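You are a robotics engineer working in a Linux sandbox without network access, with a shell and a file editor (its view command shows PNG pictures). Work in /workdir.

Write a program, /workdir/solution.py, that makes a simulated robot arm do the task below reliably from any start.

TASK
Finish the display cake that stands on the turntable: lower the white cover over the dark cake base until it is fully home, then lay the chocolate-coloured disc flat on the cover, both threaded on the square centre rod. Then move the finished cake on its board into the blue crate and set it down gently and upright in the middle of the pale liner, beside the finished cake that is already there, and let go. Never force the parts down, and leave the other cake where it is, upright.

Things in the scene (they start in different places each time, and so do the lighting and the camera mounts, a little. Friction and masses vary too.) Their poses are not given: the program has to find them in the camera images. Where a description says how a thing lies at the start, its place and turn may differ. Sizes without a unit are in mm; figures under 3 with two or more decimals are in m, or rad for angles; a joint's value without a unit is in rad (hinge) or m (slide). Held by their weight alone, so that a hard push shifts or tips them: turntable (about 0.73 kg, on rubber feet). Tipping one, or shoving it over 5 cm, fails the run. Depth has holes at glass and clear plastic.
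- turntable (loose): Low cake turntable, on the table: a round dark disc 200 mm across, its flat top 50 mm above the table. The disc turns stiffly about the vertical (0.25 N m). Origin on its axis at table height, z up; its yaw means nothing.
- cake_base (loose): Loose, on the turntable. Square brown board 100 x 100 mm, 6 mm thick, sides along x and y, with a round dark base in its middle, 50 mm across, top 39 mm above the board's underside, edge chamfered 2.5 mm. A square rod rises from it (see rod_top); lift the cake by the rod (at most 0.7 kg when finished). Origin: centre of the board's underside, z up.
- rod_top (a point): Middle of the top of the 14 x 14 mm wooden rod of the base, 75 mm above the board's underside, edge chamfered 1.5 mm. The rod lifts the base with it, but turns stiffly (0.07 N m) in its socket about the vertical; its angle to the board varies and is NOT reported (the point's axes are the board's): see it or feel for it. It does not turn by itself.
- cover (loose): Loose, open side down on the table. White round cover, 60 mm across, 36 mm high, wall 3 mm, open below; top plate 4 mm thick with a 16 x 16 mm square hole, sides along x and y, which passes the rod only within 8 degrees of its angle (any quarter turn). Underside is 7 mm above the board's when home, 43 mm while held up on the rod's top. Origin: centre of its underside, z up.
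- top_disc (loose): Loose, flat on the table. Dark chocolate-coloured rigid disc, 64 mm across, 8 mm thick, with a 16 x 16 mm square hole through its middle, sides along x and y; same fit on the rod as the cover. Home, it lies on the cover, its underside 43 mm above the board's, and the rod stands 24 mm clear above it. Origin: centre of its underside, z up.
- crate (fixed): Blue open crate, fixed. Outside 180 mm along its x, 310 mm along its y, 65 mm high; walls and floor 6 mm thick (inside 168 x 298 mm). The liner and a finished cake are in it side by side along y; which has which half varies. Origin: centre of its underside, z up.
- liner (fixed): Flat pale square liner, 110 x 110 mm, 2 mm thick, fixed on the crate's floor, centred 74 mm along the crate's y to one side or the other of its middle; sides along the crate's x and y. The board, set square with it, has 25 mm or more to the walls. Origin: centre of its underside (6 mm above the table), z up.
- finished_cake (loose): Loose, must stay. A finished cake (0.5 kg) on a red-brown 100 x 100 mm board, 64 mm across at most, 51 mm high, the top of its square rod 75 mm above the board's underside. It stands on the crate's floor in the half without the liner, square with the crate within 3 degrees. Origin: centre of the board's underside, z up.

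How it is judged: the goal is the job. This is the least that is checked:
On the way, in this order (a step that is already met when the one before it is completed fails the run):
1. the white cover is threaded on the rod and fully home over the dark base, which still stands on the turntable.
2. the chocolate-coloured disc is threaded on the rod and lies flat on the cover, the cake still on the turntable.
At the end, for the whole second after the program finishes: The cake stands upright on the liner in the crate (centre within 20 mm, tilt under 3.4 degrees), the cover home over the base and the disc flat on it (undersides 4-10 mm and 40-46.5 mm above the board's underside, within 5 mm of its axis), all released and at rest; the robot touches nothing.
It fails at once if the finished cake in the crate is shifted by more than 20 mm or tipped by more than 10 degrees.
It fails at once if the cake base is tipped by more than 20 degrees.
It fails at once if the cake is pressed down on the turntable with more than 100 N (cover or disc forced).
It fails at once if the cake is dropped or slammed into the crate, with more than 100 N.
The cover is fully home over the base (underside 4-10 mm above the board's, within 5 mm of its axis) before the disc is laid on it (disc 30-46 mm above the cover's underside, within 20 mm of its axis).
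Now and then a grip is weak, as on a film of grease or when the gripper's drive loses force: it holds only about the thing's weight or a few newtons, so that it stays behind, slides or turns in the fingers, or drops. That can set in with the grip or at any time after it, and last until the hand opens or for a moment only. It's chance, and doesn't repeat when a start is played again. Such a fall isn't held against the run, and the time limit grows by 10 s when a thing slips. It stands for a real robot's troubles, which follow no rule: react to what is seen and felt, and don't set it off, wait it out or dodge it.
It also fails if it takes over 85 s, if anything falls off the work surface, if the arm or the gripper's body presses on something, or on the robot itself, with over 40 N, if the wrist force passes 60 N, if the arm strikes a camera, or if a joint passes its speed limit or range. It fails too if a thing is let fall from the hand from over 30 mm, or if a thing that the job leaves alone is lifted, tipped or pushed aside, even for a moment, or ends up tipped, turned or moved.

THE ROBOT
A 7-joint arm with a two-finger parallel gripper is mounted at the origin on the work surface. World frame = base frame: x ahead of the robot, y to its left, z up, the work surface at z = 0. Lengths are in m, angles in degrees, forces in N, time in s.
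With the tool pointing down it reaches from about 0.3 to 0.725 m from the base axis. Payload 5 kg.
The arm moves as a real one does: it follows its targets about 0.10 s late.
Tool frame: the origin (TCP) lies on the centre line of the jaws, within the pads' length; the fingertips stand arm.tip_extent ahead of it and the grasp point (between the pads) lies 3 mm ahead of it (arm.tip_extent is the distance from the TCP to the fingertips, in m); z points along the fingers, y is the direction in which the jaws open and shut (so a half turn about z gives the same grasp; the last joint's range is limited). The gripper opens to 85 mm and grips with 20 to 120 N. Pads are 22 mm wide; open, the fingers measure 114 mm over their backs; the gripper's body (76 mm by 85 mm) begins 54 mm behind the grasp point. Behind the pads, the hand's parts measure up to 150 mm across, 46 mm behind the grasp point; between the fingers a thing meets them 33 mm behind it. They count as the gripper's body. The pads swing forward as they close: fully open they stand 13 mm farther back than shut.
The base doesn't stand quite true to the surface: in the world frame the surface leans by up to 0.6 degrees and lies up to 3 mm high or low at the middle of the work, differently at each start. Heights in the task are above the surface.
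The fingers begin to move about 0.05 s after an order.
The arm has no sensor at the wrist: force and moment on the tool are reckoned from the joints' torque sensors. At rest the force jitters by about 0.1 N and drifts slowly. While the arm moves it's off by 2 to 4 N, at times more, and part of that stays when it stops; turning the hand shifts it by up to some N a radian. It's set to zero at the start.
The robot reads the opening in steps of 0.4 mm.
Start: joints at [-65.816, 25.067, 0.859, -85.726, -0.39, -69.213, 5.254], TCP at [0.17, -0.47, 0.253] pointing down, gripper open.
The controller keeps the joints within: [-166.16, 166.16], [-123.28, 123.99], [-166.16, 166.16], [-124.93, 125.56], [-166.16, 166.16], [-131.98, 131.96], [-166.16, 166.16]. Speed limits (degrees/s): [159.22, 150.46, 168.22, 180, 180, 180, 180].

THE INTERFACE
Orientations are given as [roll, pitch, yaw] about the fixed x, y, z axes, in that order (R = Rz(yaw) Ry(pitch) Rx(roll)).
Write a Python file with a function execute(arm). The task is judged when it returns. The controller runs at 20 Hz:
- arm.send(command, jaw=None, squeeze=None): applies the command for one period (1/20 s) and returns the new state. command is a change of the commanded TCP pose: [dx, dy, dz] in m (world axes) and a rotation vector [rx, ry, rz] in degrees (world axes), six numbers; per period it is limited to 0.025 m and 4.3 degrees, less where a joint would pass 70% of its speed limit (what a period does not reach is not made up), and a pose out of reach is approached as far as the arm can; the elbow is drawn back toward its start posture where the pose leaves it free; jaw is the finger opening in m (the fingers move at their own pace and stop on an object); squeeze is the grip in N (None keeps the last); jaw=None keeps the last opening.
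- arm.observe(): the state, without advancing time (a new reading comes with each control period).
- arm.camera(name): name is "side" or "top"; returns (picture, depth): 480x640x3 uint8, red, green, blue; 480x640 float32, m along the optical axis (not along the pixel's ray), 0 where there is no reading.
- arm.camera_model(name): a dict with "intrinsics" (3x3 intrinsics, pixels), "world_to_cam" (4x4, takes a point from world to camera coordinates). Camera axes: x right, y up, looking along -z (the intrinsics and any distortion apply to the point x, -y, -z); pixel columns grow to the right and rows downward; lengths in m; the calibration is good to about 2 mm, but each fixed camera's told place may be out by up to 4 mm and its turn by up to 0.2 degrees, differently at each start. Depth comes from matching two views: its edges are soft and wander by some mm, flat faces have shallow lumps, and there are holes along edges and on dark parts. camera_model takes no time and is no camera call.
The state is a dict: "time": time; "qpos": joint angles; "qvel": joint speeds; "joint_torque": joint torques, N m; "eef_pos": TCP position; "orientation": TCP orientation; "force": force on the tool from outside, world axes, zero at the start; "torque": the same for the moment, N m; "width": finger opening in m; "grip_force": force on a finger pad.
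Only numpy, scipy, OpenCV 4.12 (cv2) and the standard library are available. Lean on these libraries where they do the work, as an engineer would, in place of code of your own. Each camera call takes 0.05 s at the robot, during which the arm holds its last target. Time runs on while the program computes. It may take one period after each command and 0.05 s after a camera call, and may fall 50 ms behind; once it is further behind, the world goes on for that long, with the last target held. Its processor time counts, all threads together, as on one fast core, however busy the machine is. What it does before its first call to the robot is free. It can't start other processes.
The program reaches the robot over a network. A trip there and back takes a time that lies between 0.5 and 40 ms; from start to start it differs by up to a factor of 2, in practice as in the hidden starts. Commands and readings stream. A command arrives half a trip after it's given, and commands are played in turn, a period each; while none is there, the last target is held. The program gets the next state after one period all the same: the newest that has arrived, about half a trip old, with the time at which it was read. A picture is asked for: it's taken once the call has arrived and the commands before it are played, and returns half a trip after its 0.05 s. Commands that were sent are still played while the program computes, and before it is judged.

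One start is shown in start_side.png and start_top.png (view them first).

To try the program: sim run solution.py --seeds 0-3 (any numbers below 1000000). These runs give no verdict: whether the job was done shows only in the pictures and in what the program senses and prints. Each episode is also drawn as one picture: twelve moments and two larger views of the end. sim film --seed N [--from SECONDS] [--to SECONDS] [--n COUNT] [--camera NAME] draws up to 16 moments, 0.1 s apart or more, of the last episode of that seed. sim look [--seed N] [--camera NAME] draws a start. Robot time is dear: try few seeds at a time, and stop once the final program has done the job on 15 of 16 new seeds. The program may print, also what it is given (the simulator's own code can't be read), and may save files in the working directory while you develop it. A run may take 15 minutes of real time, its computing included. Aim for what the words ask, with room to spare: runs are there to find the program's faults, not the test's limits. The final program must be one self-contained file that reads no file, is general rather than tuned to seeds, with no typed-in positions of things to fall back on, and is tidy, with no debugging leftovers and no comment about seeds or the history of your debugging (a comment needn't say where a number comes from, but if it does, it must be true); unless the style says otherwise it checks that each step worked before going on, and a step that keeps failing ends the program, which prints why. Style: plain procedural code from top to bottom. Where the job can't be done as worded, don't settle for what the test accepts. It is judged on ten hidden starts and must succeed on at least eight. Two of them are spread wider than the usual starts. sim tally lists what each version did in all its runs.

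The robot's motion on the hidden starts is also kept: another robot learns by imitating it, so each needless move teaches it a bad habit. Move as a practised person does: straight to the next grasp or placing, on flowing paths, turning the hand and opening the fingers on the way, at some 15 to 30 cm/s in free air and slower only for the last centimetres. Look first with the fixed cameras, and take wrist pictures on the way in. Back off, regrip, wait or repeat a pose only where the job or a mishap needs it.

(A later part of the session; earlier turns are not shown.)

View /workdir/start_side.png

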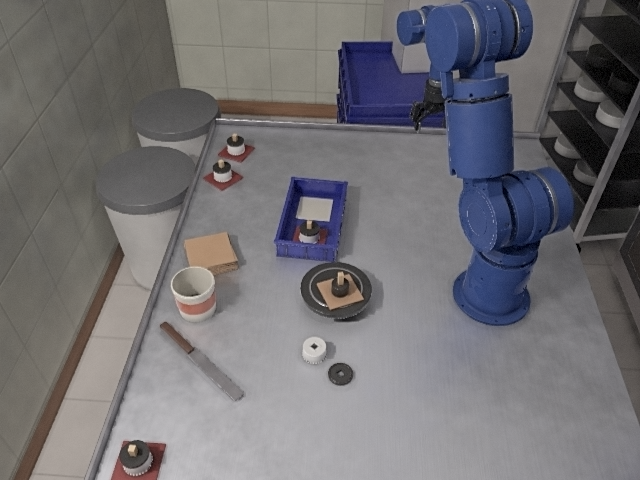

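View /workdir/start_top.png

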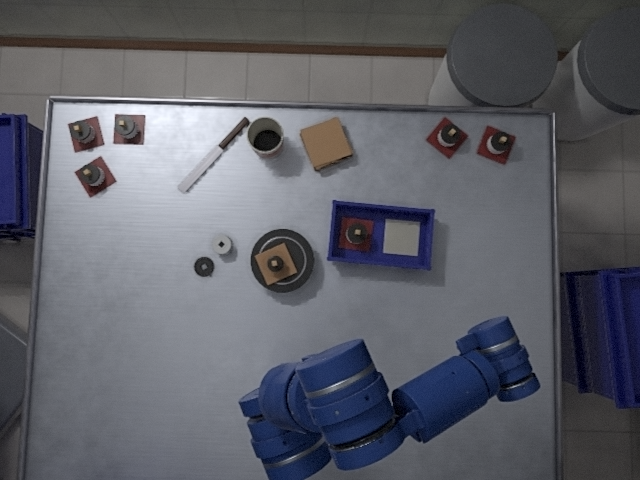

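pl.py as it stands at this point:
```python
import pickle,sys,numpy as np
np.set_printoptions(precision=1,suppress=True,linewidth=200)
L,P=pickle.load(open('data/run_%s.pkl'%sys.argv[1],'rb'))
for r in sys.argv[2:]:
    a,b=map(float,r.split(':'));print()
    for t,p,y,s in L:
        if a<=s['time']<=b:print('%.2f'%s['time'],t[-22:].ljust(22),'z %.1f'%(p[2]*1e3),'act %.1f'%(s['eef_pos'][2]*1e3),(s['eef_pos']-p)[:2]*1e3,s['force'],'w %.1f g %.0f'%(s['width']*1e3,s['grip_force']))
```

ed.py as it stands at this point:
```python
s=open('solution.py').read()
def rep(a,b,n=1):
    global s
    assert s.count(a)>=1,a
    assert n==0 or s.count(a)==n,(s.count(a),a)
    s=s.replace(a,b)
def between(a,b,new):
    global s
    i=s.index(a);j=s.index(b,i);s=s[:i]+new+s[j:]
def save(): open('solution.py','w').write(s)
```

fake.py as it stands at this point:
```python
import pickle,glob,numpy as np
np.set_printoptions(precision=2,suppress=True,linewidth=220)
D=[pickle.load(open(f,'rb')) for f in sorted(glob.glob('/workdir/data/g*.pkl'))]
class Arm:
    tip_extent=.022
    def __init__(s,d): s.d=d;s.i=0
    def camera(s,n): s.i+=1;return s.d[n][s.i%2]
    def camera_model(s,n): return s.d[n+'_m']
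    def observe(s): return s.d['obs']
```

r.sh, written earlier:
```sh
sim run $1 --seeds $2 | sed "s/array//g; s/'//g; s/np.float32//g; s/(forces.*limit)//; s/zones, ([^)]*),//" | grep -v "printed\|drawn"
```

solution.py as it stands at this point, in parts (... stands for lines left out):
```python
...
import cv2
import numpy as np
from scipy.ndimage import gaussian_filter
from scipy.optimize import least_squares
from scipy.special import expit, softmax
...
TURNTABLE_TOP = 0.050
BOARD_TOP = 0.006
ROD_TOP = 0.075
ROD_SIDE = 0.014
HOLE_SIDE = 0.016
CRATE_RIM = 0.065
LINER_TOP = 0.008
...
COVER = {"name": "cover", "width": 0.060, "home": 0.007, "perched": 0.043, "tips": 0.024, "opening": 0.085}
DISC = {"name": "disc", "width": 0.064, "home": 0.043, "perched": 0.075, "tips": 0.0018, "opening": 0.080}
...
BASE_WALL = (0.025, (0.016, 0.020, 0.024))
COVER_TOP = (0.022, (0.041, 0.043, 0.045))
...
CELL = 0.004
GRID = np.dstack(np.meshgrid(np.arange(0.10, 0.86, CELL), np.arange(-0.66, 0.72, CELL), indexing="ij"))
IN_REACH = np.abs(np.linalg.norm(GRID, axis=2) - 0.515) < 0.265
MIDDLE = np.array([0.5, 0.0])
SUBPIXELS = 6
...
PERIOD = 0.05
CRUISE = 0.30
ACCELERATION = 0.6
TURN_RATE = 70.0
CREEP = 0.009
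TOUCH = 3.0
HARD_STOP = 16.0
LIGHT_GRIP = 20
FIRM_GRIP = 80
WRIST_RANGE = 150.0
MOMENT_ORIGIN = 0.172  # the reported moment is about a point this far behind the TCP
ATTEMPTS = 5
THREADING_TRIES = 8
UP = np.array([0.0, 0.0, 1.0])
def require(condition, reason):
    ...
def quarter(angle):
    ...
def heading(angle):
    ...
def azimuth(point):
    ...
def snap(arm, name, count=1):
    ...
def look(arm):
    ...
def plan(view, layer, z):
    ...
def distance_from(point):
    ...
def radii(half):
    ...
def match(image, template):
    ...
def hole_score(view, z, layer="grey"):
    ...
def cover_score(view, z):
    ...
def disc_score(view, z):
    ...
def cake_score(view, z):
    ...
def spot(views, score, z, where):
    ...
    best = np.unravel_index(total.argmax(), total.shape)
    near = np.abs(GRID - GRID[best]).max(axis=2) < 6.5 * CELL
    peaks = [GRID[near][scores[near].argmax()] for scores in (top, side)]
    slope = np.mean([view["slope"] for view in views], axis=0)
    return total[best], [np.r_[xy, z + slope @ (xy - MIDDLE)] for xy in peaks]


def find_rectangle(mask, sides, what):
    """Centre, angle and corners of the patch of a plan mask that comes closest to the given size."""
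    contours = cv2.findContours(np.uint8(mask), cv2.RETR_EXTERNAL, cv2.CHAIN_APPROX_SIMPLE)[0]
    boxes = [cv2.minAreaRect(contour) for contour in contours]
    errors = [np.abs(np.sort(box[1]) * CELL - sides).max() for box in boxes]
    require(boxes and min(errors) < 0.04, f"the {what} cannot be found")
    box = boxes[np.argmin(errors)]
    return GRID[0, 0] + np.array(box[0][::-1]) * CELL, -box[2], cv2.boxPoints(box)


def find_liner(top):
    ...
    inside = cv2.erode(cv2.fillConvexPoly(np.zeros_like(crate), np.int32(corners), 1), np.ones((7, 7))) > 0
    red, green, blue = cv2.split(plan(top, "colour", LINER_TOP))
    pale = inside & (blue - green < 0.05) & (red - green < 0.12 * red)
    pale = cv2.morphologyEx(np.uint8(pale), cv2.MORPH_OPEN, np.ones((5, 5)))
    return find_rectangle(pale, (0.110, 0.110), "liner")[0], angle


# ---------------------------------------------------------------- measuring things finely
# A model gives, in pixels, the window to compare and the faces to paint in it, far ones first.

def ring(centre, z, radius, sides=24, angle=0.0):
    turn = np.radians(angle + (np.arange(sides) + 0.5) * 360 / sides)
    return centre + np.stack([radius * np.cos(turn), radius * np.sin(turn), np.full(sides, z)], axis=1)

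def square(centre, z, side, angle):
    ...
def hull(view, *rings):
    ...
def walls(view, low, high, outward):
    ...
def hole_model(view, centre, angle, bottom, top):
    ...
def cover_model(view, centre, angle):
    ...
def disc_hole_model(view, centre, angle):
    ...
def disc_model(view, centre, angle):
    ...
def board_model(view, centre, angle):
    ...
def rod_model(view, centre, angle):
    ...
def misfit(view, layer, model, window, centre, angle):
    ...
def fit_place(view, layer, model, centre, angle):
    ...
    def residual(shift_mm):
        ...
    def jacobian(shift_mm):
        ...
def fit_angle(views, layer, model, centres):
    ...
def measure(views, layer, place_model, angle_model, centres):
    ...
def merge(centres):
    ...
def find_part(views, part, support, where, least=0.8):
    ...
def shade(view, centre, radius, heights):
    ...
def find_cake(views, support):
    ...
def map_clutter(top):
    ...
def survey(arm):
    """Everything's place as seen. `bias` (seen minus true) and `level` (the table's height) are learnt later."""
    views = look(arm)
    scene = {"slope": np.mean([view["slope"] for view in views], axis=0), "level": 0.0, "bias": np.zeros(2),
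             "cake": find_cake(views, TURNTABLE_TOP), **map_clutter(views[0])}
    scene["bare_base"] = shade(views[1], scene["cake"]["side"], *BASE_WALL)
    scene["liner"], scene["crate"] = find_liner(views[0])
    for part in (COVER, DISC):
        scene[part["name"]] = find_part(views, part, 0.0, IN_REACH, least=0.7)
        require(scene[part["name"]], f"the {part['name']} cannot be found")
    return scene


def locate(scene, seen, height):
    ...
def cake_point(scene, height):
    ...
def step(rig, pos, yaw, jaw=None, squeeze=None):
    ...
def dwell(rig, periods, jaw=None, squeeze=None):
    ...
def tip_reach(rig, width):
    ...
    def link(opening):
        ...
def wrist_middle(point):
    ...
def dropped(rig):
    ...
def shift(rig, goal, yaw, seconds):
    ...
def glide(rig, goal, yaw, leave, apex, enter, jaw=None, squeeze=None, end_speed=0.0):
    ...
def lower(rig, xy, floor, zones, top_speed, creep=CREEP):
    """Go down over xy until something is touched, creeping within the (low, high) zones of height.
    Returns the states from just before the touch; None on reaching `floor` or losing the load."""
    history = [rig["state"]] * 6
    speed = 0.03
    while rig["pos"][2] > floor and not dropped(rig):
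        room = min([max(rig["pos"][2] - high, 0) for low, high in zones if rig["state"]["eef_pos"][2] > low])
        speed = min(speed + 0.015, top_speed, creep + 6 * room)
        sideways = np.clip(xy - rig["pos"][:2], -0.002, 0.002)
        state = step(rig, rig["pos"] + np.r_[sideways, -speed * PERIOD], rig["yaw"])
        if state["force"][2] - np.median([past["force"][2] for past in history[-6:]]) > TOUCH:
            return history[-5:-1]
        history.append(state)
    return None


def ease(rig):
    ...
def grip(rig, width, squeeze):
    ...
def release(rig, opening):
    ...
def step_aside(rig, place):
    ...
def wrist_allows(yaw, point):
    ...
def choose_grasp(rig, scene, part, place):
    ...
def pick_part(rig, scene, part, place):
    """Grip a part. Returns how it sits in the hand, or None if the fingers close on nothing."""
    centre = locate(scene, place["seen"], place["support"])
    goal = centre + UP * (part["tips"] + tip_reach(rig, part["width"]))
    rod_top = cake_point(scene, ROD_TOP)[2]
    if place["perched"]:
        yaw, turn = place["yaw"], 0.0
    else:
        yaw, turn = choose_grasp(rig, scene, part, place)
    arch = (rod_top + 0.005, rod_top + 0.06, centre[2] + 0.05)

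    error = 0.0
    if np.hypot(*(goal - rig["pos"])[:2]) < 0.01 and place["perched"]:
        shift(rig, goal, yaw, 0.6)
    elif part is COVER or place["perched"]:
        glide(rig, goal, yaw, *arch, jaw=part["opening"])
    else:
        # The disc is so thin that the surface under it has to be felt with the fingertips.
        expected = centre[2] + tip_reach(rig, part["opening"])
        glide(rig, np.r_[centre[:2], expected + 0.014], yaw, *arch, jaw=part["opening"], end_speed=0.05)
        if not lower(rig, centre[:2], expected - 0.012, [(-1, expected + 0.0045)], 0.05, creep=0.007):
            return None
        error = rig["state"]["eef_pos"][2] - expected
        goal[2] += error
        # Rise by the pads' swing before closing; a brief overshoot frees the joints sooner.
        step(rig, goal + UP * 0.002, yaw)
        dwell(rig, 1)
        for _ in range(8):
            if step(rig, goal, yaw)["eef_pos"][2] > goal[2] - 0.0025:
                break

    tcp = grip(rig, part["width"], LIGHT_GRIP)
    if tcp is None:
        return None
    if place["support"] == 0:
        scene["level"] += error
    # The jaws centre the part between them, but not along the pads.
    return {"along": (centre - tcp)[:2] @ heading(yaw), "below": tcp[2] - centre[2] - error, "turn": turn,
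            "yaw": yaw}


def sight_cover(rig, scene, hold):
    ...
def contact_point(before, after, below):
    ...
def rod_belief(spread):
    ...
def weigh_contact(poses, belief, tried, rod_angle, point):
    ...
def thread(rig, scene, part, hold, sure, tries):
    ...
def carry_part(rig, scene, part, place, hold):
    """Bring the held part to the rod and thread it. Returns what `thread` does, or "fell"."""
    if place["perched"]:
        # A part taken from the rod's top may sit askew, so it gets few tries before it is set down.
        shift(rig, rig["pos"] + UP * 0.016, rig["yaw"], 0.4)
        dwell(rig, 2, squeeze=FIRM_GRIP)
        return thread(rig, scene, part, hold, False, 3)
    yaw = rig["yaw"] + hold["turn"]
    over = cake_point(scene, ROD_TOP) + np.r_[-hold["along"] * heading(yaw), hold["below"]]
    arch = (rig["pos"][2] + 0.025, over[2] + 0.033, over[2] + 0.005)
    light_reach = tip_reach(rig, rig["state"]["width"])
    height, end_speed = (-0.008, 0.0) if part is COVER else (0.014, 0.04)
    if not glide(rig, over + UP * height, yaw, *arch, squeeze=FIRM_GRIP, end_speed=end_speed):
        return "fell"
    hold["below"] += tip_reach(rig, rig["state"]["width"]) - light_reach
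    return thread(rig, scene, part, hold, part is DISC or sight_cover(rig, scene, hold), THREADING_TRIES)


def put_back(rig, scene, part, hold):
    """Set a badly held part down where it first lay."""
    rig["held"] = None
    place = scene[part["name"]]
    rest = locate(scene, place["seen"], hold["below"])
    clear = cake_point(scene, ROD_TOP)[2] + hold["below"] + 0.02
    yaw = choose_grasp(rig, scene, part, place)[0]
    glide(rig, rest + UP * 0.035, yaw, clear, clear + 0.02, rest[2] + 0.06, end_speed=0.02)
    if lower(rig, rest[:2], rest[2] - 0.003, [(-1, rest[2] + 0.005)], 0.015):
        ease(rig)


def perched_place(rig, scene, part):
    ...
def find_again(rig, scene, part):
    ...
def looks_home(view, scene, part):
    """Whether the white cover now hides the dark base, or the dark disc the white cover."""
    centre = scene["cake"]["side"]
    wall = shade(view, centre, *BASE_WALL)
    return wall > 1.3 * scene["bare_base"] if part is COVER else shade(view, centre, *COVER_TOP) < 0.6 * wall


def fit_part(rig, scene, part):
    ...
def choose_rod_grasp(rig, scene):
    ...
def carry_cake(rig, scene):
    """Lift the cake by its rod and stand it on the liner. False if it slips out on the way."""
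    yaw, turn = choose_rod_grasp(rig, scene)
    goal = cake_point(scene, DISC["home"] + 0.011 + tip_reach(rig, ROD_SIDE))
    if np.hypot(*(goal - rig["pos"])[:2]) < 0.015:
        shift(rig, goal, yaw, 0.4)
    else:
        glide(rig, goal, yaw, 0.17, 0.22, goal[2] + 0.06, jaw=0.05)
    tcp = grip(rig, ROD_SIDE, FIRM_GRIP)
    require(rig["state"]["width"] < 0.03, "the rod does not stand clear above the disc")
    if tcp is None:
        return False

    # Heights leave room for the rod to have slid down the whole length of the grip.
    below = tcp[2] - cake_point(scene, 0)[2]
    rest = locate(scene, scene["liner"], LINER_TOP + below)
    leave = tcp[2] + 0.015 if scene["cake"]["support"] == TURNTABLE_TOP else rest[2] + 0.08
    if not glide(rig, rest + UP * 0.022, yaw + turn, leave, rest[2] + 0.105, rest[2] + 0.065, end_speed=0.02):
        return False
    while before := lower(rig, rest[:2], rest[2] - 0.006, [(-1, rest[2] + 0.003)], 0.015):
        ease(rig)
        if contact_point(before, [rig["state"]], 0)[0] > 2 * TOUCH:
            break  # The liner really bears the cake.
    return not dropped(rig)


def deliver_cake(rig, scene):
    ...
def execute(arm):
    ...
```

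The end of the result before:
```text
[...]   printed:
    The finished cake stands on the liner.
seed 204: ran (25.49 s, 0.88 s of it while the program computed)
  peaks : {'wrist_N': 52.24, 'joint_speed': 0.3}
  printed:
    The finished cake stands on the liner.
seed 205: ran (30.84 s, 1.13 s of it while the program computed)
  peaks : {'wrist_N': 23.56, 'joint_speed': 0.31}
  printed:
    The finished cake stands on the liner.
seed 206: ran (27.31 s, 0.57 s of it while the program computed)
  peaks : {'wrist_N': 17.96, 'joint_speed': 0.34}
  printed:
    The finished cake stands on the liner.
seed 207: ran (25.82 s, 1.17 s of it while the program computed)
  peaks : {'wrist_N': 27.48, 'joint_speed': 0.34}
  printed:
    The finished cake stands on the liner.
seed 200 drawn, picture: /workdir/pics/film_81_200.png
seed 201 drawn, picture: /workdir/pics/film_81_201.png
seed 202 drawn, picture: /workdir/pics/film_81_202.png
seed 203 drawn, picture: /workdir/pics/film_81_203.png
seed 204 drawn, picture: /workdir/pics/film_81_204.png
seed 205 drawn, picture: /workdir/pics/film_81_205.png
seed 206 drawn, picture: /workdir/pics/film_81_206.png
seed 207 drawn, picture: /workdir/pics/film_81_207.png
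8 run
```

```bash
cd /workdir; cat solution.py wrap.py > dev.py; sh r.sh dev.py 204 | grep -v "contact_point $"
```

View /workdir/pics/film_81_204.png

```text
seed 204: ran (25.41 s, 0.29 s of it while the program computed)
  peaks : {wrist_N: 29.44, joint_speed: 0.3}
      0.0 survey (507_59, ([4.8, 2.4]))
      5.1 pick_part (along -1.5 below 42.1 yaw -60 turn -41 level 0.0 w 59.0, dFz 14 dFxy 3)
      7.3 sight_cover (True, ([ 2.1, -0. ]), along -2.7)
     10.2 lower (touch, z 100.9,  xyerr, ([ 0.2, -0.4]))
     10.2 thread (home, ([2. , 0.3]), dFz 31 dFxy 4)
     10.4 looks_home (np.True_, 32, 126, 186)
     13.0 lower (touch, z 13.8,  xyerr, ([-1.7, -1.3]))
     13.6 pick_part (along -0.4 below 17.1 yaw -70 turn 22 level 2.8 w 62.5, dFz 27 dFxy 7)
     17.9 lower (touch, z 113.7,  xyerr, ([ 0.1, -0.5]))
     17.9 thread (home, ([1.8, 0.8]), dFz 29 dFxy 4)
     23.3 lower (touch, z 84.4,  xyerr, ([ 0.2, -0.3]))
     23.4 carry_cake (True, dFz 15 dFxy 3)
    The finished cake stands on the liner.
    q7 [  5.3 111.4] end err [ 0.5 -0.1 -6.2] [-179.9   -0.   -52.5] -52.4
1 run
```

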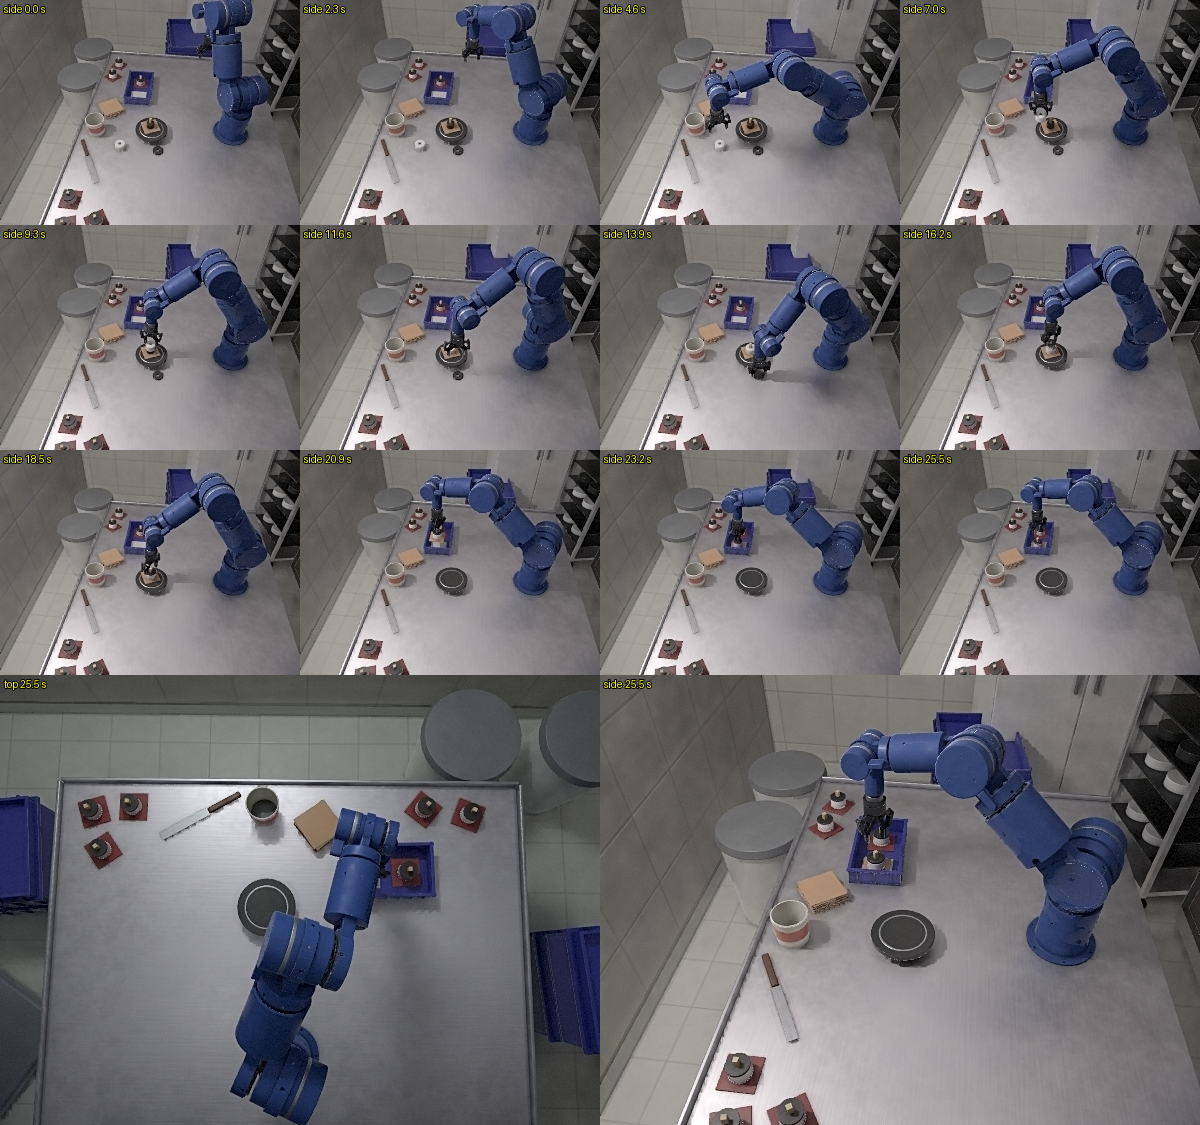

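```bash
cd /workdir; python3 pl.py 507_59 12.3:13.2; python3 - <<'E'
import pickle,glob,numpy as np
np.set_printoptions(precision=0,suppress=True,linewidth=220)
# actual speed against height above the expected touch, for every logged fingertip approach
for f in sorted(glob.glob('data/run_*')):
    L,_=pickle.load(open(f,'rb'))
    i=[k for k,l in enumerate(L) if l[0]=='pick_part/lower']
    if not i: continue
    i=[k for n,k in enumerate(i) if k==i[0]+n];e=L[i[0]-1][1][2]-.014
    z=np.array([L[k][3]['eef_pos'][2] for k in i])[:-1];v=-np.diff(z)/.05*1000;h=(z[1:]-e)*1000
    print(f[9:].ljust(12),np.array([np.interp(x,h[::-1],v[::-1],left=np.nan) for x in(7,6,5,4,3,2,1,0,-1)]))
E
```

```text

12.30 pick_part/glide        z 25.0 act 35.7 [1.6 2.6] [ 0.3 -0.7  0.8] w 80.2 g 0
12.35 pick_part/lower        z 22.7 act 31.2 [1.3 1.3] [ 0.9 -0.5  0.8] w 80.2 g 0
12.40 pick_part/lower        z 20.2 act 27.5 [1.1 0.3] [ 1.  -0.6  0.9] w 80.2 g 0
12.45 pick_part/lower        z 18.5 act 24.5 [ 0.9 -0.1] [ 1.2 -0.6  1. ] w 80.2 g 0
12.50 pick_part/lower        z 17.2 act 22.0 [ 0.7 -0. ] [ 0.9 -0.9  0.9] w 80.2 g 0
12.55 pick_part/lower        z 16.3 act 20.0 [0.5 0. ] [ 0.8 -1.1  1.2] w 80.2 g 0
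12.60 pick_part/lower        z 15.7 act 18.5 [ 0.2 -0. ] [ 0.7 -0.4  1.3] w 80.2 g 0
12.65 pick_part/lower        z 15.3 act 17.3 [-0.1 -0.1] [ 0.6 -0.6  1. ] w 80.2 g 0
12.70 pick_part/lower        z 15.0 act 16.6 [-0.3 -0.3] [ 0.3 -0.2  1.1] w 80.2 g 0
12.75 pick_part/lower        z 14.6 act 16.0 [-0.5 -0.4] [ 0.3 -0.5  1.1] w 80.2 g 0
12.80 pick_part/lower        z 14.3 act 15.6 [-0.7 -0.6] [ 0.4 -0.6  1. ] w 80.2 g 0
12.85 pick_part/lower        z 13.9 act 15.3 [-0.9 -0.8] [ 0.3 -0.8  1.1] w 80.2 g 0
12.90 pick_part/lower        z 13.6 act 14.8 [-1.2 -1. ] [ 0.3 -0.7  1.3] w 80.2 g 0
12.95 pick_part/lower        z 13.2 act 14.3 [-1.5 -1.2] [-0.  -0.6  1.4] w 80.2 g 0
13.00 pick_part/lower        z 12.9 act 13.8 [-1.7 -1.3] [ 1.1  0.3 10.2] w 80.2 g 5
13.05 pick_part              z 22.6 act 13.6 [-1.5 -1.3] [-6.   0.1 28.3] w 80.2 g 14
13.10 pick_part/dwell        z 22.6 act 13.8 [-1.6 -1.2] [-3.7 -2.6  4.3] w 80.2 g 2
13.15 pick_part              z 20.6 act 14.9 [-2.  -1.3] [-0.4 -0.8  1.3] w 80.2 g 0
13.20 pick_part              z 20.6 act 16.2 [-2.  -1.3] [-0.5 -0.9  0.9] w 80.2 g 0
453_120.pkl  [17.  9.  9. 11. 12. 11.  9.  9. nan]
465_16.pkl   [24. 16.  7.  7.  9.  8.  8.  7. nan]
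470_83.pkl   [36. 30. 24. 17. 12. 13. 14.  9. 10.]
475_115.pkl  [17.  9.  9. 11. 11. 10.  9.  9. nan]
477_19.pkl   [28. 22. 15.  9. 10. 12.  4. nan nan]
507_59.pkl   [28. 19. 10.  9. nan nan nan nan nan]
521_103.pkl  [16. 12. 11. 12. 13. nan nan nan nan]
522_3.pkl    [21. 16.  8. 10. 11.  8.  6.  6. 10.]
534_50.pkl   [29. 21. 12.  8.  6.  7.  7. nan nan]
559_123.pkl  [24. 20. 14.  9. 11. nan nan nan nan]
565_72.pkl   [24. 15.  6.  8.  9. 11. 11. nan nan]
565_95.pkl   [29. 22. 14. 10.  4.  7.  7.  7.  7.]
583_13.pkl   [19.  9.  9. 11. 12. 11. nan nan nan]
594_125.pkl  [23. 15.  7.  7. nan nan nan nan nan]
598_157.pkl  [34. 30. 24.  1.  5. 11. nan nan nan]
604_125.pkl  [23. 15.  9.  9. nan nan nan nan nan]
611_11.pkl   [22. 15.  7.  8. 10. 11.  9. nan nan]
620_57.pkl   [21. 12.  6.  8. 10. 11. nan nan nan]
624_45.pkl   [23. 14.  7. 10. 11. 10.  9.  8.  6.]
631_94.pkl   [26. 16.  7.  8. nan nan nan nan nan]
634_119.pkl  [28. 22. 15. 10.  4.  7. nan nan nan]
664_143.pkl  [24. 16.  7.  7.  9.  8. nan nan nan]
```

```bash
cd /workdir; python3 - <<'E'
import ed
from ed import rep,between,save
rep('creep + 6 * room','creep + 2 * room')
rep('    speed = 0.03\n','    speed = 0.02\n')
rep('expected + 0.014], yaw, *arch, jaw=part["opening"], end_speed=0.05)','expected + 0.011], yaw, *arch, jaw=part["opening"], end_speed=0.022)')
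rep('[(-1, expected + 0.0045)], 0.05, creep','[(-1, expected + 0.004)], 0.022, creep')
rep('else (0.014, 0.04)','else (0.012, 0.025)')
rep('rest[2] + 0.065, end_speed=0.02)','rest[2] + 0.065, end_speed=0.012)')
rep('rest + UP * 0.022','rest + UP * 0.021')
rep('[(-1, rest[2] + 0.003)], 0.015)','[(-1, rest[2] + 0.002)], 0.012)')
rep('[(-1, rest[2] + 0.005)], 0.015)','[(-1, rest[2] + 0.005)], 0.012)')
save()
E
sim run solution.py --seeds 300-307 | sed 's/(forces.*limit)//' | grep -v "printed\|drawn"
```

```text
seed 300: ran (28.36 s, 0.75 s of it while the program computed)
  peaks : {'wrist_N': 36.95, 'joint_speed': 0.32}
    The finished cake stands on the liner.
seed 301: ran (28.56 s, 0.93 s of it while the program computed)
  peaks : {'wrist_N': 20.09, 'joint_speed': 0.32}
    The finished cake stands on the liner.
seed 302: ran (29.31 s, 0.54 s of it while the program computed)
  peaks : {'wrist_N': 25.15, 'joint_speed': 0.28}
    The finished cake stands on the liner.
seed 303: ran (27.6 s, 0.54 s of it while the program computed)
  peaks : {'wrist_N': 19.78, 'joint_speed': 0.25}
    The finished cake stands on the liner.
seed 304: ran (28.09 s, 0.97 s of it while the program computed)
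  peaks : {'wrist_N': 19.99, 'joint_speed': 0.29}
    The finished cake stands on the liner.
seed 305: ran (29.08 s, 0.81 s of it while the program computed)
  peaks : {'wrist_N': 24.59, 'joint_speed': 0.35}
    The finished cake stands on the liner.
seed 306: ran (28.59 s, 0.73 s of it while the program computed)
  peaks : {'wrist_N': 26.97, 'joint_speed': 0.32}
    The finished cake stands on the liner.
seed 307: ran (34.92 s, 1.23 s of it while the program computed)
  peaks : {'wrist_N': 20.89, 'joint_speed': 0.32}
    The cover is not home yet (home).
    The cover is not home yet (missed).
    The finished cake stands on the liner.
8 run
```

```bash
cd /workdir; ls pics | grep _307; sim film --seed 307 --from 9 --to 22 --n 16; cp pics/film_*_307.png /tmp/f307.png; cat solution.py wrap.py > dev.py; sh r.sh dev.py 307 | grep -v "contact_point $"; ls -t data | head -1
```

```text
film_90_307.png
picture: /workdir/pics/part_1_307.png
seed 307: ran (34.2 s, 1.06 s of it while the program computed)
  peaks : {wrist_N: 19.76, joint_speed: 0.32}
      0.0 survey (556_82, ([-5.5,  7.8]))
      5.8 pick_part (along -0.7 below 42.0 yaw -110 turn 7 level 0.0 w 59.0, dFz 20 dFxy 4)
      7.9 sight_cover (True, ([-0.8,  0.2]), along -1.4)
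     11.2 lower (touch, z 101.1,  xyerr, ([ 0.1, -0.3]))
     11.3 thread (home, ([-0.9,  0.6]), dFz 21 dFxy 3)
     11.4 looks_home (np.False_, 111, 125, 152)
    The cover is not home yet (home).
     12.5 pick_part None
    The cover is not home yet (missed).
     20.1 lower (touch, z 13.7,  xyerr, ([-1. , -1.2]))
     20.8 pick_part (along -0.1 below 17.8 yaw -95 turn 3 level -0.2 w 62.5, dFz 17 dFxy 5)
     25.8 lower (touch, z 112.6,  xyerr, ([ 0.1, -0.3]))
     25.8 thread (home, ([-1.1,  0.9]), dFz 21 dFxy 4)
     32.1 lower (touch, z 82.4,  xyerr, ([ 0.1, -0.4]))
     32.1 carry_cake (True, dFz 29 dFxy 4)
    The finished cake stands on the liner.
    q7 [  5.2 145.7] end err [-0.7 -1.4 -6. ] [179.8  -0.1 -26.4] -26.3
1 run
run_556_82.pkl
```

```bash
cd /workdir; python3 - <<'E'
import pickle,numpy as np,cv2
L,P=pickle.load(open('data/run_556_82.pkl','rb'));r=[]
for v in P[1:4]:
    u=v['matrix']@[.556,.082,.085,1];u=(u[:2]/u[2]).astype(int)
    r.append(cv2.resize(v['colour'][u[1]-40:u[1]+30,u[0]-32:u[0]+32,::-1],None,fx=8,fy=8,interpolation=0))
cv2.imwrite('pics/a.png',np.hstack(r))
E
```

View /workdir/pics/a.png

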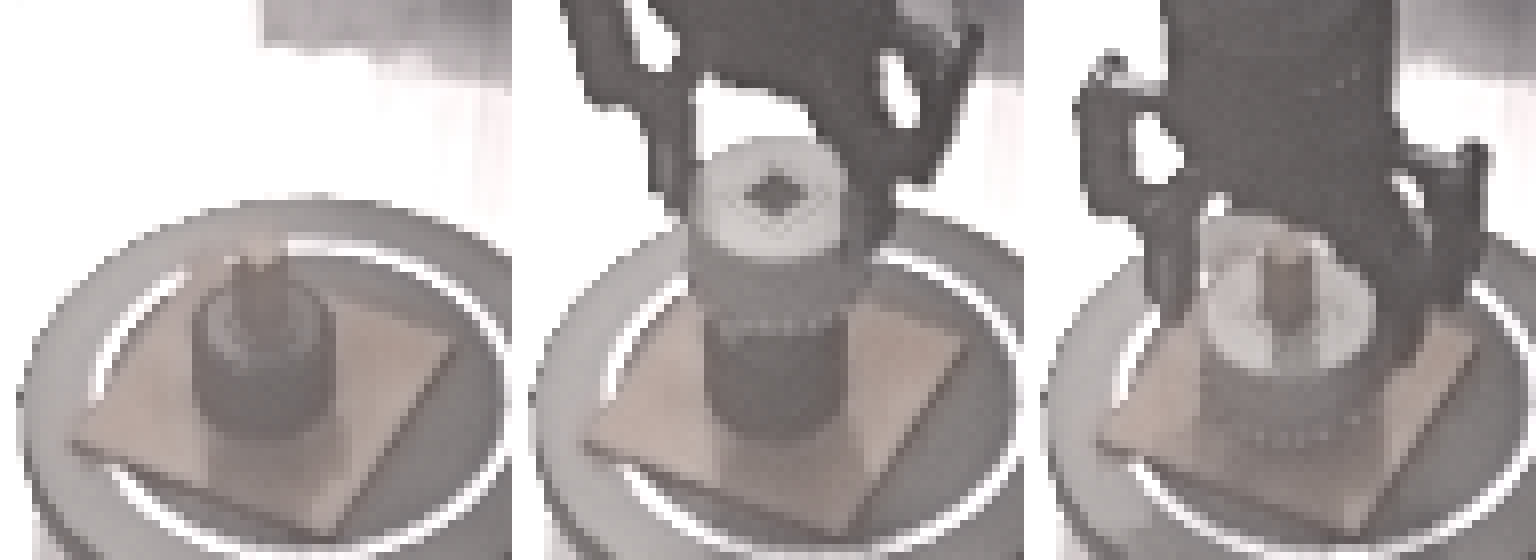

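```bash
cd /workdir; python3 - <<'E'
import ed
from ed import rep,between,save
rep('''    return wall > 1.3 * scene["bare_base"] if''','''    return wall > scene["bare_base"] + 7 if''')
between('def find_rectangle','# ---------------------------------------------------------------- measuring','''def find_rectangle(mask, sides, tolerance):
    """Centre and direction of the long side of the patch of a plan mask that has the given size, or None."""
    contours = cv2.findContours(np.uint8(mask), cv2.RETR_EXTERNAL, cv2.CHAIN_APPROX_SIMPLE)[0]
    boxes = [cv2.minAreaRect(contour) for contour in contours]
    errors = [np.abs(np.sort(box[1]) * CELL - sides).max() for box in boxes]
    if min(errors, default=1) > tolerance:
        return None
    centre, (width, height), angle = boxes[np.argmin(errors)]
    return GRID[0, 0] + np.array(centre[::-1]) * CELL, (90 if width > height else 0) - angle


def find_liner(views):
    """The liner's centre and the crate's angle."""
    top = views[0]
    red, green, blue = cv2.split(plan(top, "colour", CRATE_RIM))
    mask = (blue - green > 0.1) & (green - red < 0.2 * (blue - red)) & (plan(top, "relief", CRATE_RIM) < 0.12)
    crate = find_rectangle(cv2.morphologyEx(np.uint8(mask), cv2.MORPH_CLOSE, np.ones((3, 3))), (0.18, 0.31), 0.04)
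    require(crate, "the crate cannot be found")
    centre, angle = crate

    # The liner is in the half where no cake stands; its outline, if clear, gives the place more exactly.
    relief = sum(plan(view, "relief", 0.05) for view in views)
    half = min((centre + side * 0.074 * heading(angle) for side in (-1, 1)),
               key=lambda xy: np.median(relief[distance_from(xy) < 0.025]))
    red, green, blue = cv2.split(plan(top, "colour", LINER_TOP))
    mask = (distance_from(half) < 0.085) & (blue - green < 0.05) & (red - green < 0.12 * red)
    liner = find_rectangle(cv2.morphologyEx(np.uint8(mask), cv2.MORPH_OPEN, np.ones((5, 5))), (0.11, 0.11), 0.014)
    return (liner[0] if liner else half), angle


''')
rep('find_liner(views[0])','find_liner(views)')
save()
E
cat > t11.py <<'E'
from fake import *
import solution,copy
from solution import *
from multiprocessing import Pool
cv2.setNumThreads(1)
def glare(d,n,xy):
    d=copy.deepcopy(d);v=snap(Arm(d),n);u=v['matrix']@np.r_[xy,.03,1];u=u[:2]/u[2]
    r,c=np.mgrid[:480,:640];w=.55*np.exp(-((r-u[1])**2+(c-u[0])**2)/2/70**2)[...,None]
    d[n]=[((im*(1-w)+215*w+np.random.normal(0,1,im.shape)*w*2).clip(0,255).astype(np.uint8),dp) for im,dp in d[n]];return d
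f=solution.find_rectangle;last=[]
def g(*a): r=f(*a);last.append(r);return r
solution.find_rectangle=g
def one(d):
    s=survey(Arm(d));c,l=last[-2:];o=[np.linalg.norm(l[0]-c[0])*1e3 if l else -1,min(np.linalg.norm(c[0]+k*.074*heading(c[1])-s['liner']) for k in(1,-1))*1e3]
    for xy in(s['liner']+[0,.07],s['cake']['seen'],s['disc']['seen']):
        try:
            t=survey(Arm(glare(d,'top',xy)))
            o+=[np.linalg.norm(t['liner']-s['liner'])*1e3,max(np.linalg.norm(t[k]['seen']-s[k]['seen']) for k in('cake','cover','disc'))*1e3,max(abs(quarter(t[k][a]-s[k][a])) for k,a in(('cake','rod'),('cover','angle'),('disc','angle')))]
        except RuntimeError as e: print(e);o+=[np.nan]*3
    return o
R=np.array(Pool(4).map(one,D));print(np.nanmin(R,0),np.nanmedian(R,0),np.nanmax(R,0),sep='\n')
E
OMP_NUM_THREADS=1 python3 t11.py
```

```text
the crate cannot be found
the crate cannot be found
[70.07  0.12  0.    0.01  0.09  0.    0.03  0.13  0.    0.03  0.11]
[74.14  2.07  1.58  0.11  0.42  0.42  0.22  0.58  0.25  0.11  0.36]
[81.73  7.8   4.    0.58  3.86  2.83  0.5   2.47  2.83  0.33  2.97]
```

```bash
cd /workdir; sed -i 's/(blue - green > 0.1) /(blue - green > 0.06) /' solution.py; OMP_NUM_THREADS=1 python3 t11.py; awk 'length>120' solution.py
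```

```text
the crate cannot be found
[69.73  0.26  0.    0.02  0.05  0.    0.04  0.12  0.    0.03  0.2 ]
[74.15  2.48  1.34  0.11  0.51  0.5   0.21  0.49  0.24  0.11  0.55]
[83.31  9.34  4.25  0.78  4.67  2.83  0.45  2.43  2.    0.51  4.22]
```

```bash
cd /workdir; cat > t12.py <<'E'
from fake import *
import solution
from solution import *
E_=[];f=solution.find_rectangle
def g(mask,sides,t):
    cs=cv2.findContours(np.uint8(mask),cv2.RETR_EXTERNAL,cv2.CHAIN_APPROX_SIMPLE)[0]
    E_.append(min(np.abs(np.sort(cv2.minAreaRect(c)[1])*CELL-sides).max()*1000 for c in cs));return f(mask,sides,t)
solution.find_rectangle=g
for d in D: find_liner(look(Arm(d)))
print(np.sort(E_[::2]).round(),np.sort(E_[1::2]).round())
E
python3 t12.py; sim run solution.py --seeds 400-407 | sed 's/(forces.*limit)//' | grep -v "printed\|drawn"
```

```text
[18. 20. 20. 20. 21. 21. 21. 21. 22. 22. 22. 22. 22. 22. 23. 23. 23. 23. 23. 23. 23. 24. 24. 24. 24. 25. 25. 26. 27. 27. 28. 30.] [ 3.  4.  4.  4.  5.  5.  6.  6.  6.  6.  6.  6.  6.  6.  6.  7.  7.  7.  7.  7.  7.  7.  8.  8.  8.  8.  9. 10. 10. 10. 10. 10.]
seed 400: ran (31.44 s, 0.52 s of it while the program computed)
  peaks : {'wrist_N': 17.02, 'joint_speed': 0.31}
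    The finished cake stands on the liner.
seed 401: ran (28.36 s, 0.56 s of it while the program computed)
  peaks : {'wrist_N': 20.25, 'joint_speed': 0.24}
    The finished cake stands on the liner.
seed 402: ran (29.32 s, 0.9 s of it while the program computed)
  peaks : {'wrist_N': 25.66, 'joint_speed': 0.33}
    The finished cake stands on the liner.
seed 403: ran (30.16 s, 1.07 s of it while the program computed)
  peaks : {'wrist_N': 25.8, 'joint_speed': 0.37}
    The finished cake stands on the liner.
seed 404: ran (28.49 s, 0.69 s of it while the program computed)
  peaks : {'wrist_N': 20.87, 'joint_speed': 0.33}
    The finished cake stands on the liner.
seed 405: ran (27.82 s, 0.56 s of it while the program computed)
  peaks : {'wrist_N': 28.33, 'joint_speed': 0.34}
    The finished cake stands on the liner.
seed 406: ran (27.74 s, 0.66 s of it while the program computed)
  peaks : {'wrist_N': 20.82, 'joint_speed': 0.31}
    The finished cake stands on the liner.
seed 407: ran (30.38 s, 0.82 s of it while the program computed)
  peaks : {'wrist_N': 36.44, 'joint_speed': 0.38}
    The finished cake stands on the liner.
8 run
```

```bash
cd /workdir; sed -i 's/(0.18, 0.31), 0.04)/(0.18, 0.31), 0.06)/' solution.py; for s in 500-507 508-515; do sim run solution.py --seeds $s | sed 's/(forces.*limit)//' | grep -v "printed\|drawn"; done
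python3 - <<'E'
import glob,cv2,numpy as np
T=[]
for s in range(500,516):
    im=cv2.imread(glob.glob('pics/film_*_%d.png'%s)[0])[675:,600:][110:330,160:400];T.append(cv2.resize(im,None,fx=1.7,fy=1.7,interpolation=cv2.INTER_CUBIC))
cv2.imwrite('pics/a.png',np.vstack([np.hstack(T[i:i+4]) for i in range(0,16,4)]))
E
sim tally | tail -30
```

View /workdir/pics/a.png

```text
seed 500: ran (29.41 s, 0.75 s of it while the program computed)
  peaks : {'wrist_N': 21.1, 'joint_speed': 0.28}
    The finished cake stands on the liner.
seed 501: ran (30.51 s, 1.1 s of it while the program computed)
  peaks : {'wrist_N': 19.48, 'joint_speed': 0.32}
    The finished cake stands on the liner.
seed 502: ran (29.62 s, 0.91 s of it while the program computed)
  peaks : {'wrist_N': 16.92, 'joint_speed': 0.25}
    The finished cake stands on the liner.
seed 503: ran (28.77 s, 0.82 s of it while the program computed)
  peaks : {'wrist_N': 20.67, 'joint_speed': 0.26}
    The finished cake stands on the liner.
seed 504: ran (27.3 s, 0.95 s of it while the program computed)
  peaks : {'wrist_N': 21.12, 'joint_speed': 0.33}
    The finished cake stands on the liner.
seed 505: ran (30.52 s, 0.97 s of it while the program computed)
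  peaks : {'wrist_N': 20.28, 'joint_speed': 0.3}
    The finished cake stands on the liner.
seed 506: ran (50.76 s, 1.83 s of it while the program computed)
  peaks : {'wrist_N': 32.97, 'joint_speed': 0.34}
    The disc is not home yet (fell).
    The disc is not home yet (fell).
    The finished cake stands on the liner.
seed 507: ran (29.22 s, 0.94 s of it while the program computed)
  peaks : {'wrist_N': 22.34, 'joint_speed': 0.31}
    The finished cake stands on the liner.
8 run
seed 508: ran (29.35 s, 1.07 s of it while the program computed)
  peaks : {'wrist_N': 23.87, 'joint_speed': 0.34}
    The finished cake stands on the liner.
seed 509: ran (27.63 s, 0.92 s of it while the program computed)
  peaks : {'wrist_N': 26.54, 'joint_speed': 0.33}
    The finished cake stands on the liner.
seed 510: ran (29.79 s, 0.43 s of it while the program computed)
  peaks : {'wrist_N': 25.78, 'joint_speed': 0.46}
    The finished cake stands on the liner.
seed 511: ran (28.94 s, 0.9 s of it while the program computed)
  peaks : {'wrist_N': 24.0, 'joint_speed': 0.34}
    The finished cake stands on the liner.
seed 512: ran (28.48 s, 0.37 s of it while the program computed)
  peaks : {'wrist_N': 21.52, 'joint_speed': 0.32}
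    The finished cake stands on the liner.
seed 513: ran (37.03 s, 0.47 s of it while the program computed)
  peaks : {'wrist_N': 23.74, 'joint_speed': 0.28}
    The finished cake stands on the liner.
seed 514: ran (29.57 s, 0.42 s of it while the program computed)
  peaks : {'wrist_N': 27.93, 'joint_speed': 0.3}
    The finished cake stands on the liner.
seed 515: ran (29.62 s, 0.94 s of it while the program computed)
  peaks : {'wrist_N': 26.86, 'joint_speed': 0.25}
    The finished cake stands on the liner.
8 run
versions 1-6: 41 runs
version 7, dev.py: 8 runs, on seeds 5-12; peak wrist force 35 N, highest fall 2 mm, largest shift of a thing to be left alone 0 mm
version 8, devf.py: 6 runs, on seeds 6,8-12; peak wrist force 51 N, highest fall 118 mm, largest shift of a thing to be left alone 0 mm
version 9, devf.py: 4 runs, on seeds 1-2,6,10; peak wrist force 60 N, highest fall 108 mm, largest shift of a thing to be left alone 0 mm
version 10, devf.py: 3 runs, on seeds 2,8,10; peak wrist force 32 N, highest fall 68 mm, largest shift of a thing to be left alone 0 mm
version 11, devf.py: 3 runs, on seeds 6,8,10; peak wrist force 26 N, highest fall 2 mm, largest shift of a thing to be left alone 0 mm
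version 12, dev.py: 8 runs, on seeds 20-27; peak wrist force 32 N, highest fall 2 mm, largest shift of a thing to be left alone 0 mm
version 13, solution.py: 8 runs, on seeds 200-207; peak wrist force 52 N, highest fall 2 mm, largest shift of a thing to be left alone 0 mm
version 14, dev.py: 1 runs, on seeds 204; peak wrist force 29 N, highest fall 1 mm, largest shift of a thing to be left alone 0 mm
version 15, solution.py: 8 runs, on seeds 300-307; peak wrist force 37 N, highest fall 2 mm, largest shift of a thing to be left alone 0 mm
version 16, dev.py: 1 runs, on seeds 307; peak wrist force 20 N, highest fall 1 mm, largest shift of a thing to be left alone 0 mm
version 17, solution.py: 8 runs, on seeds 400-407; peak wrist force 36 N, highest fall 2 mm, largest shift of a thing to be left alone 0 mm
version 18, solution.py as it stands: 16 runs, on seeds 500-515; peak wrist force 33 N, highest fall 2 mm, largest shift of a thing to be left alone 0 mm
```

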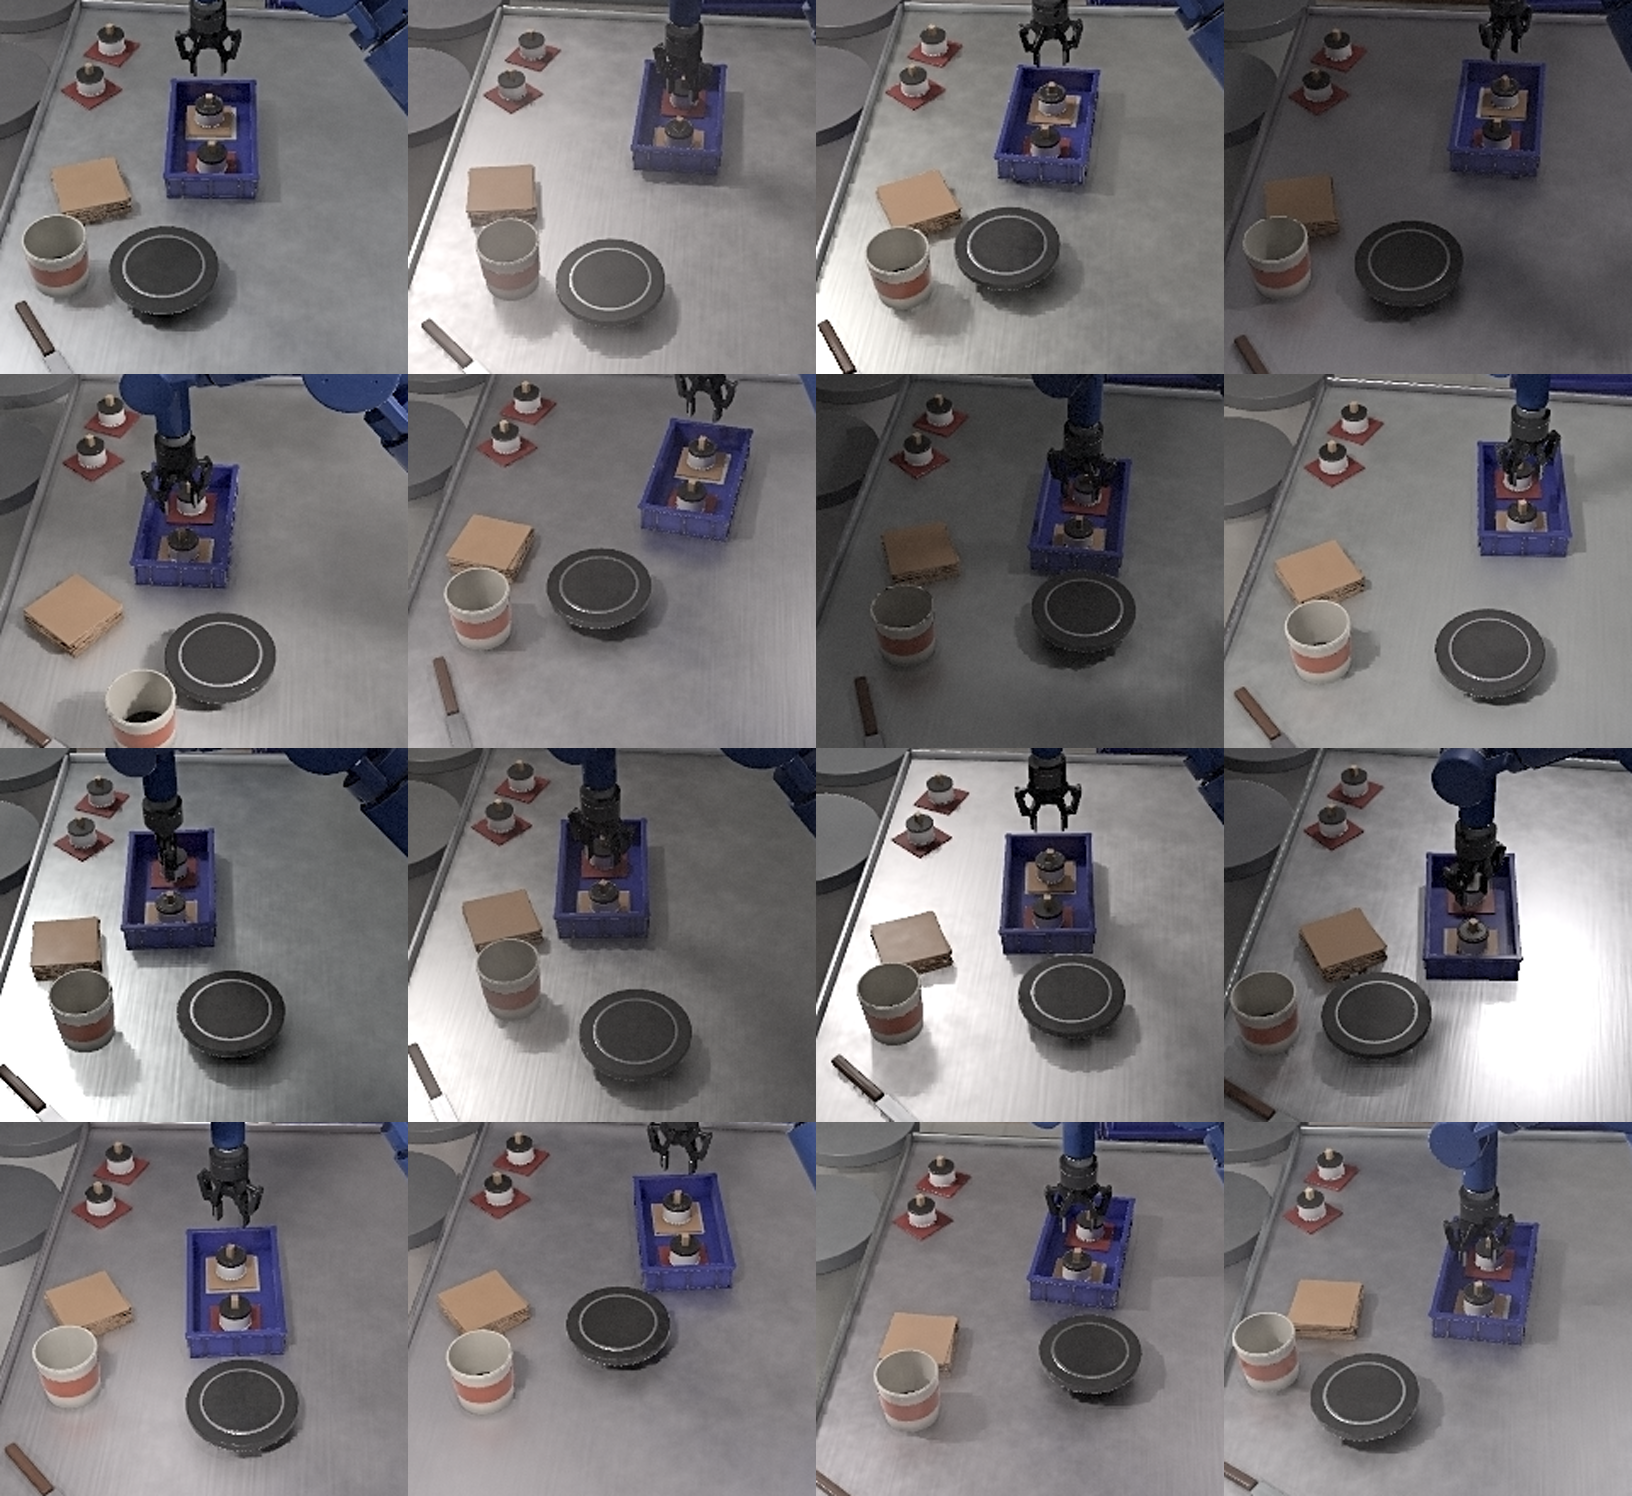

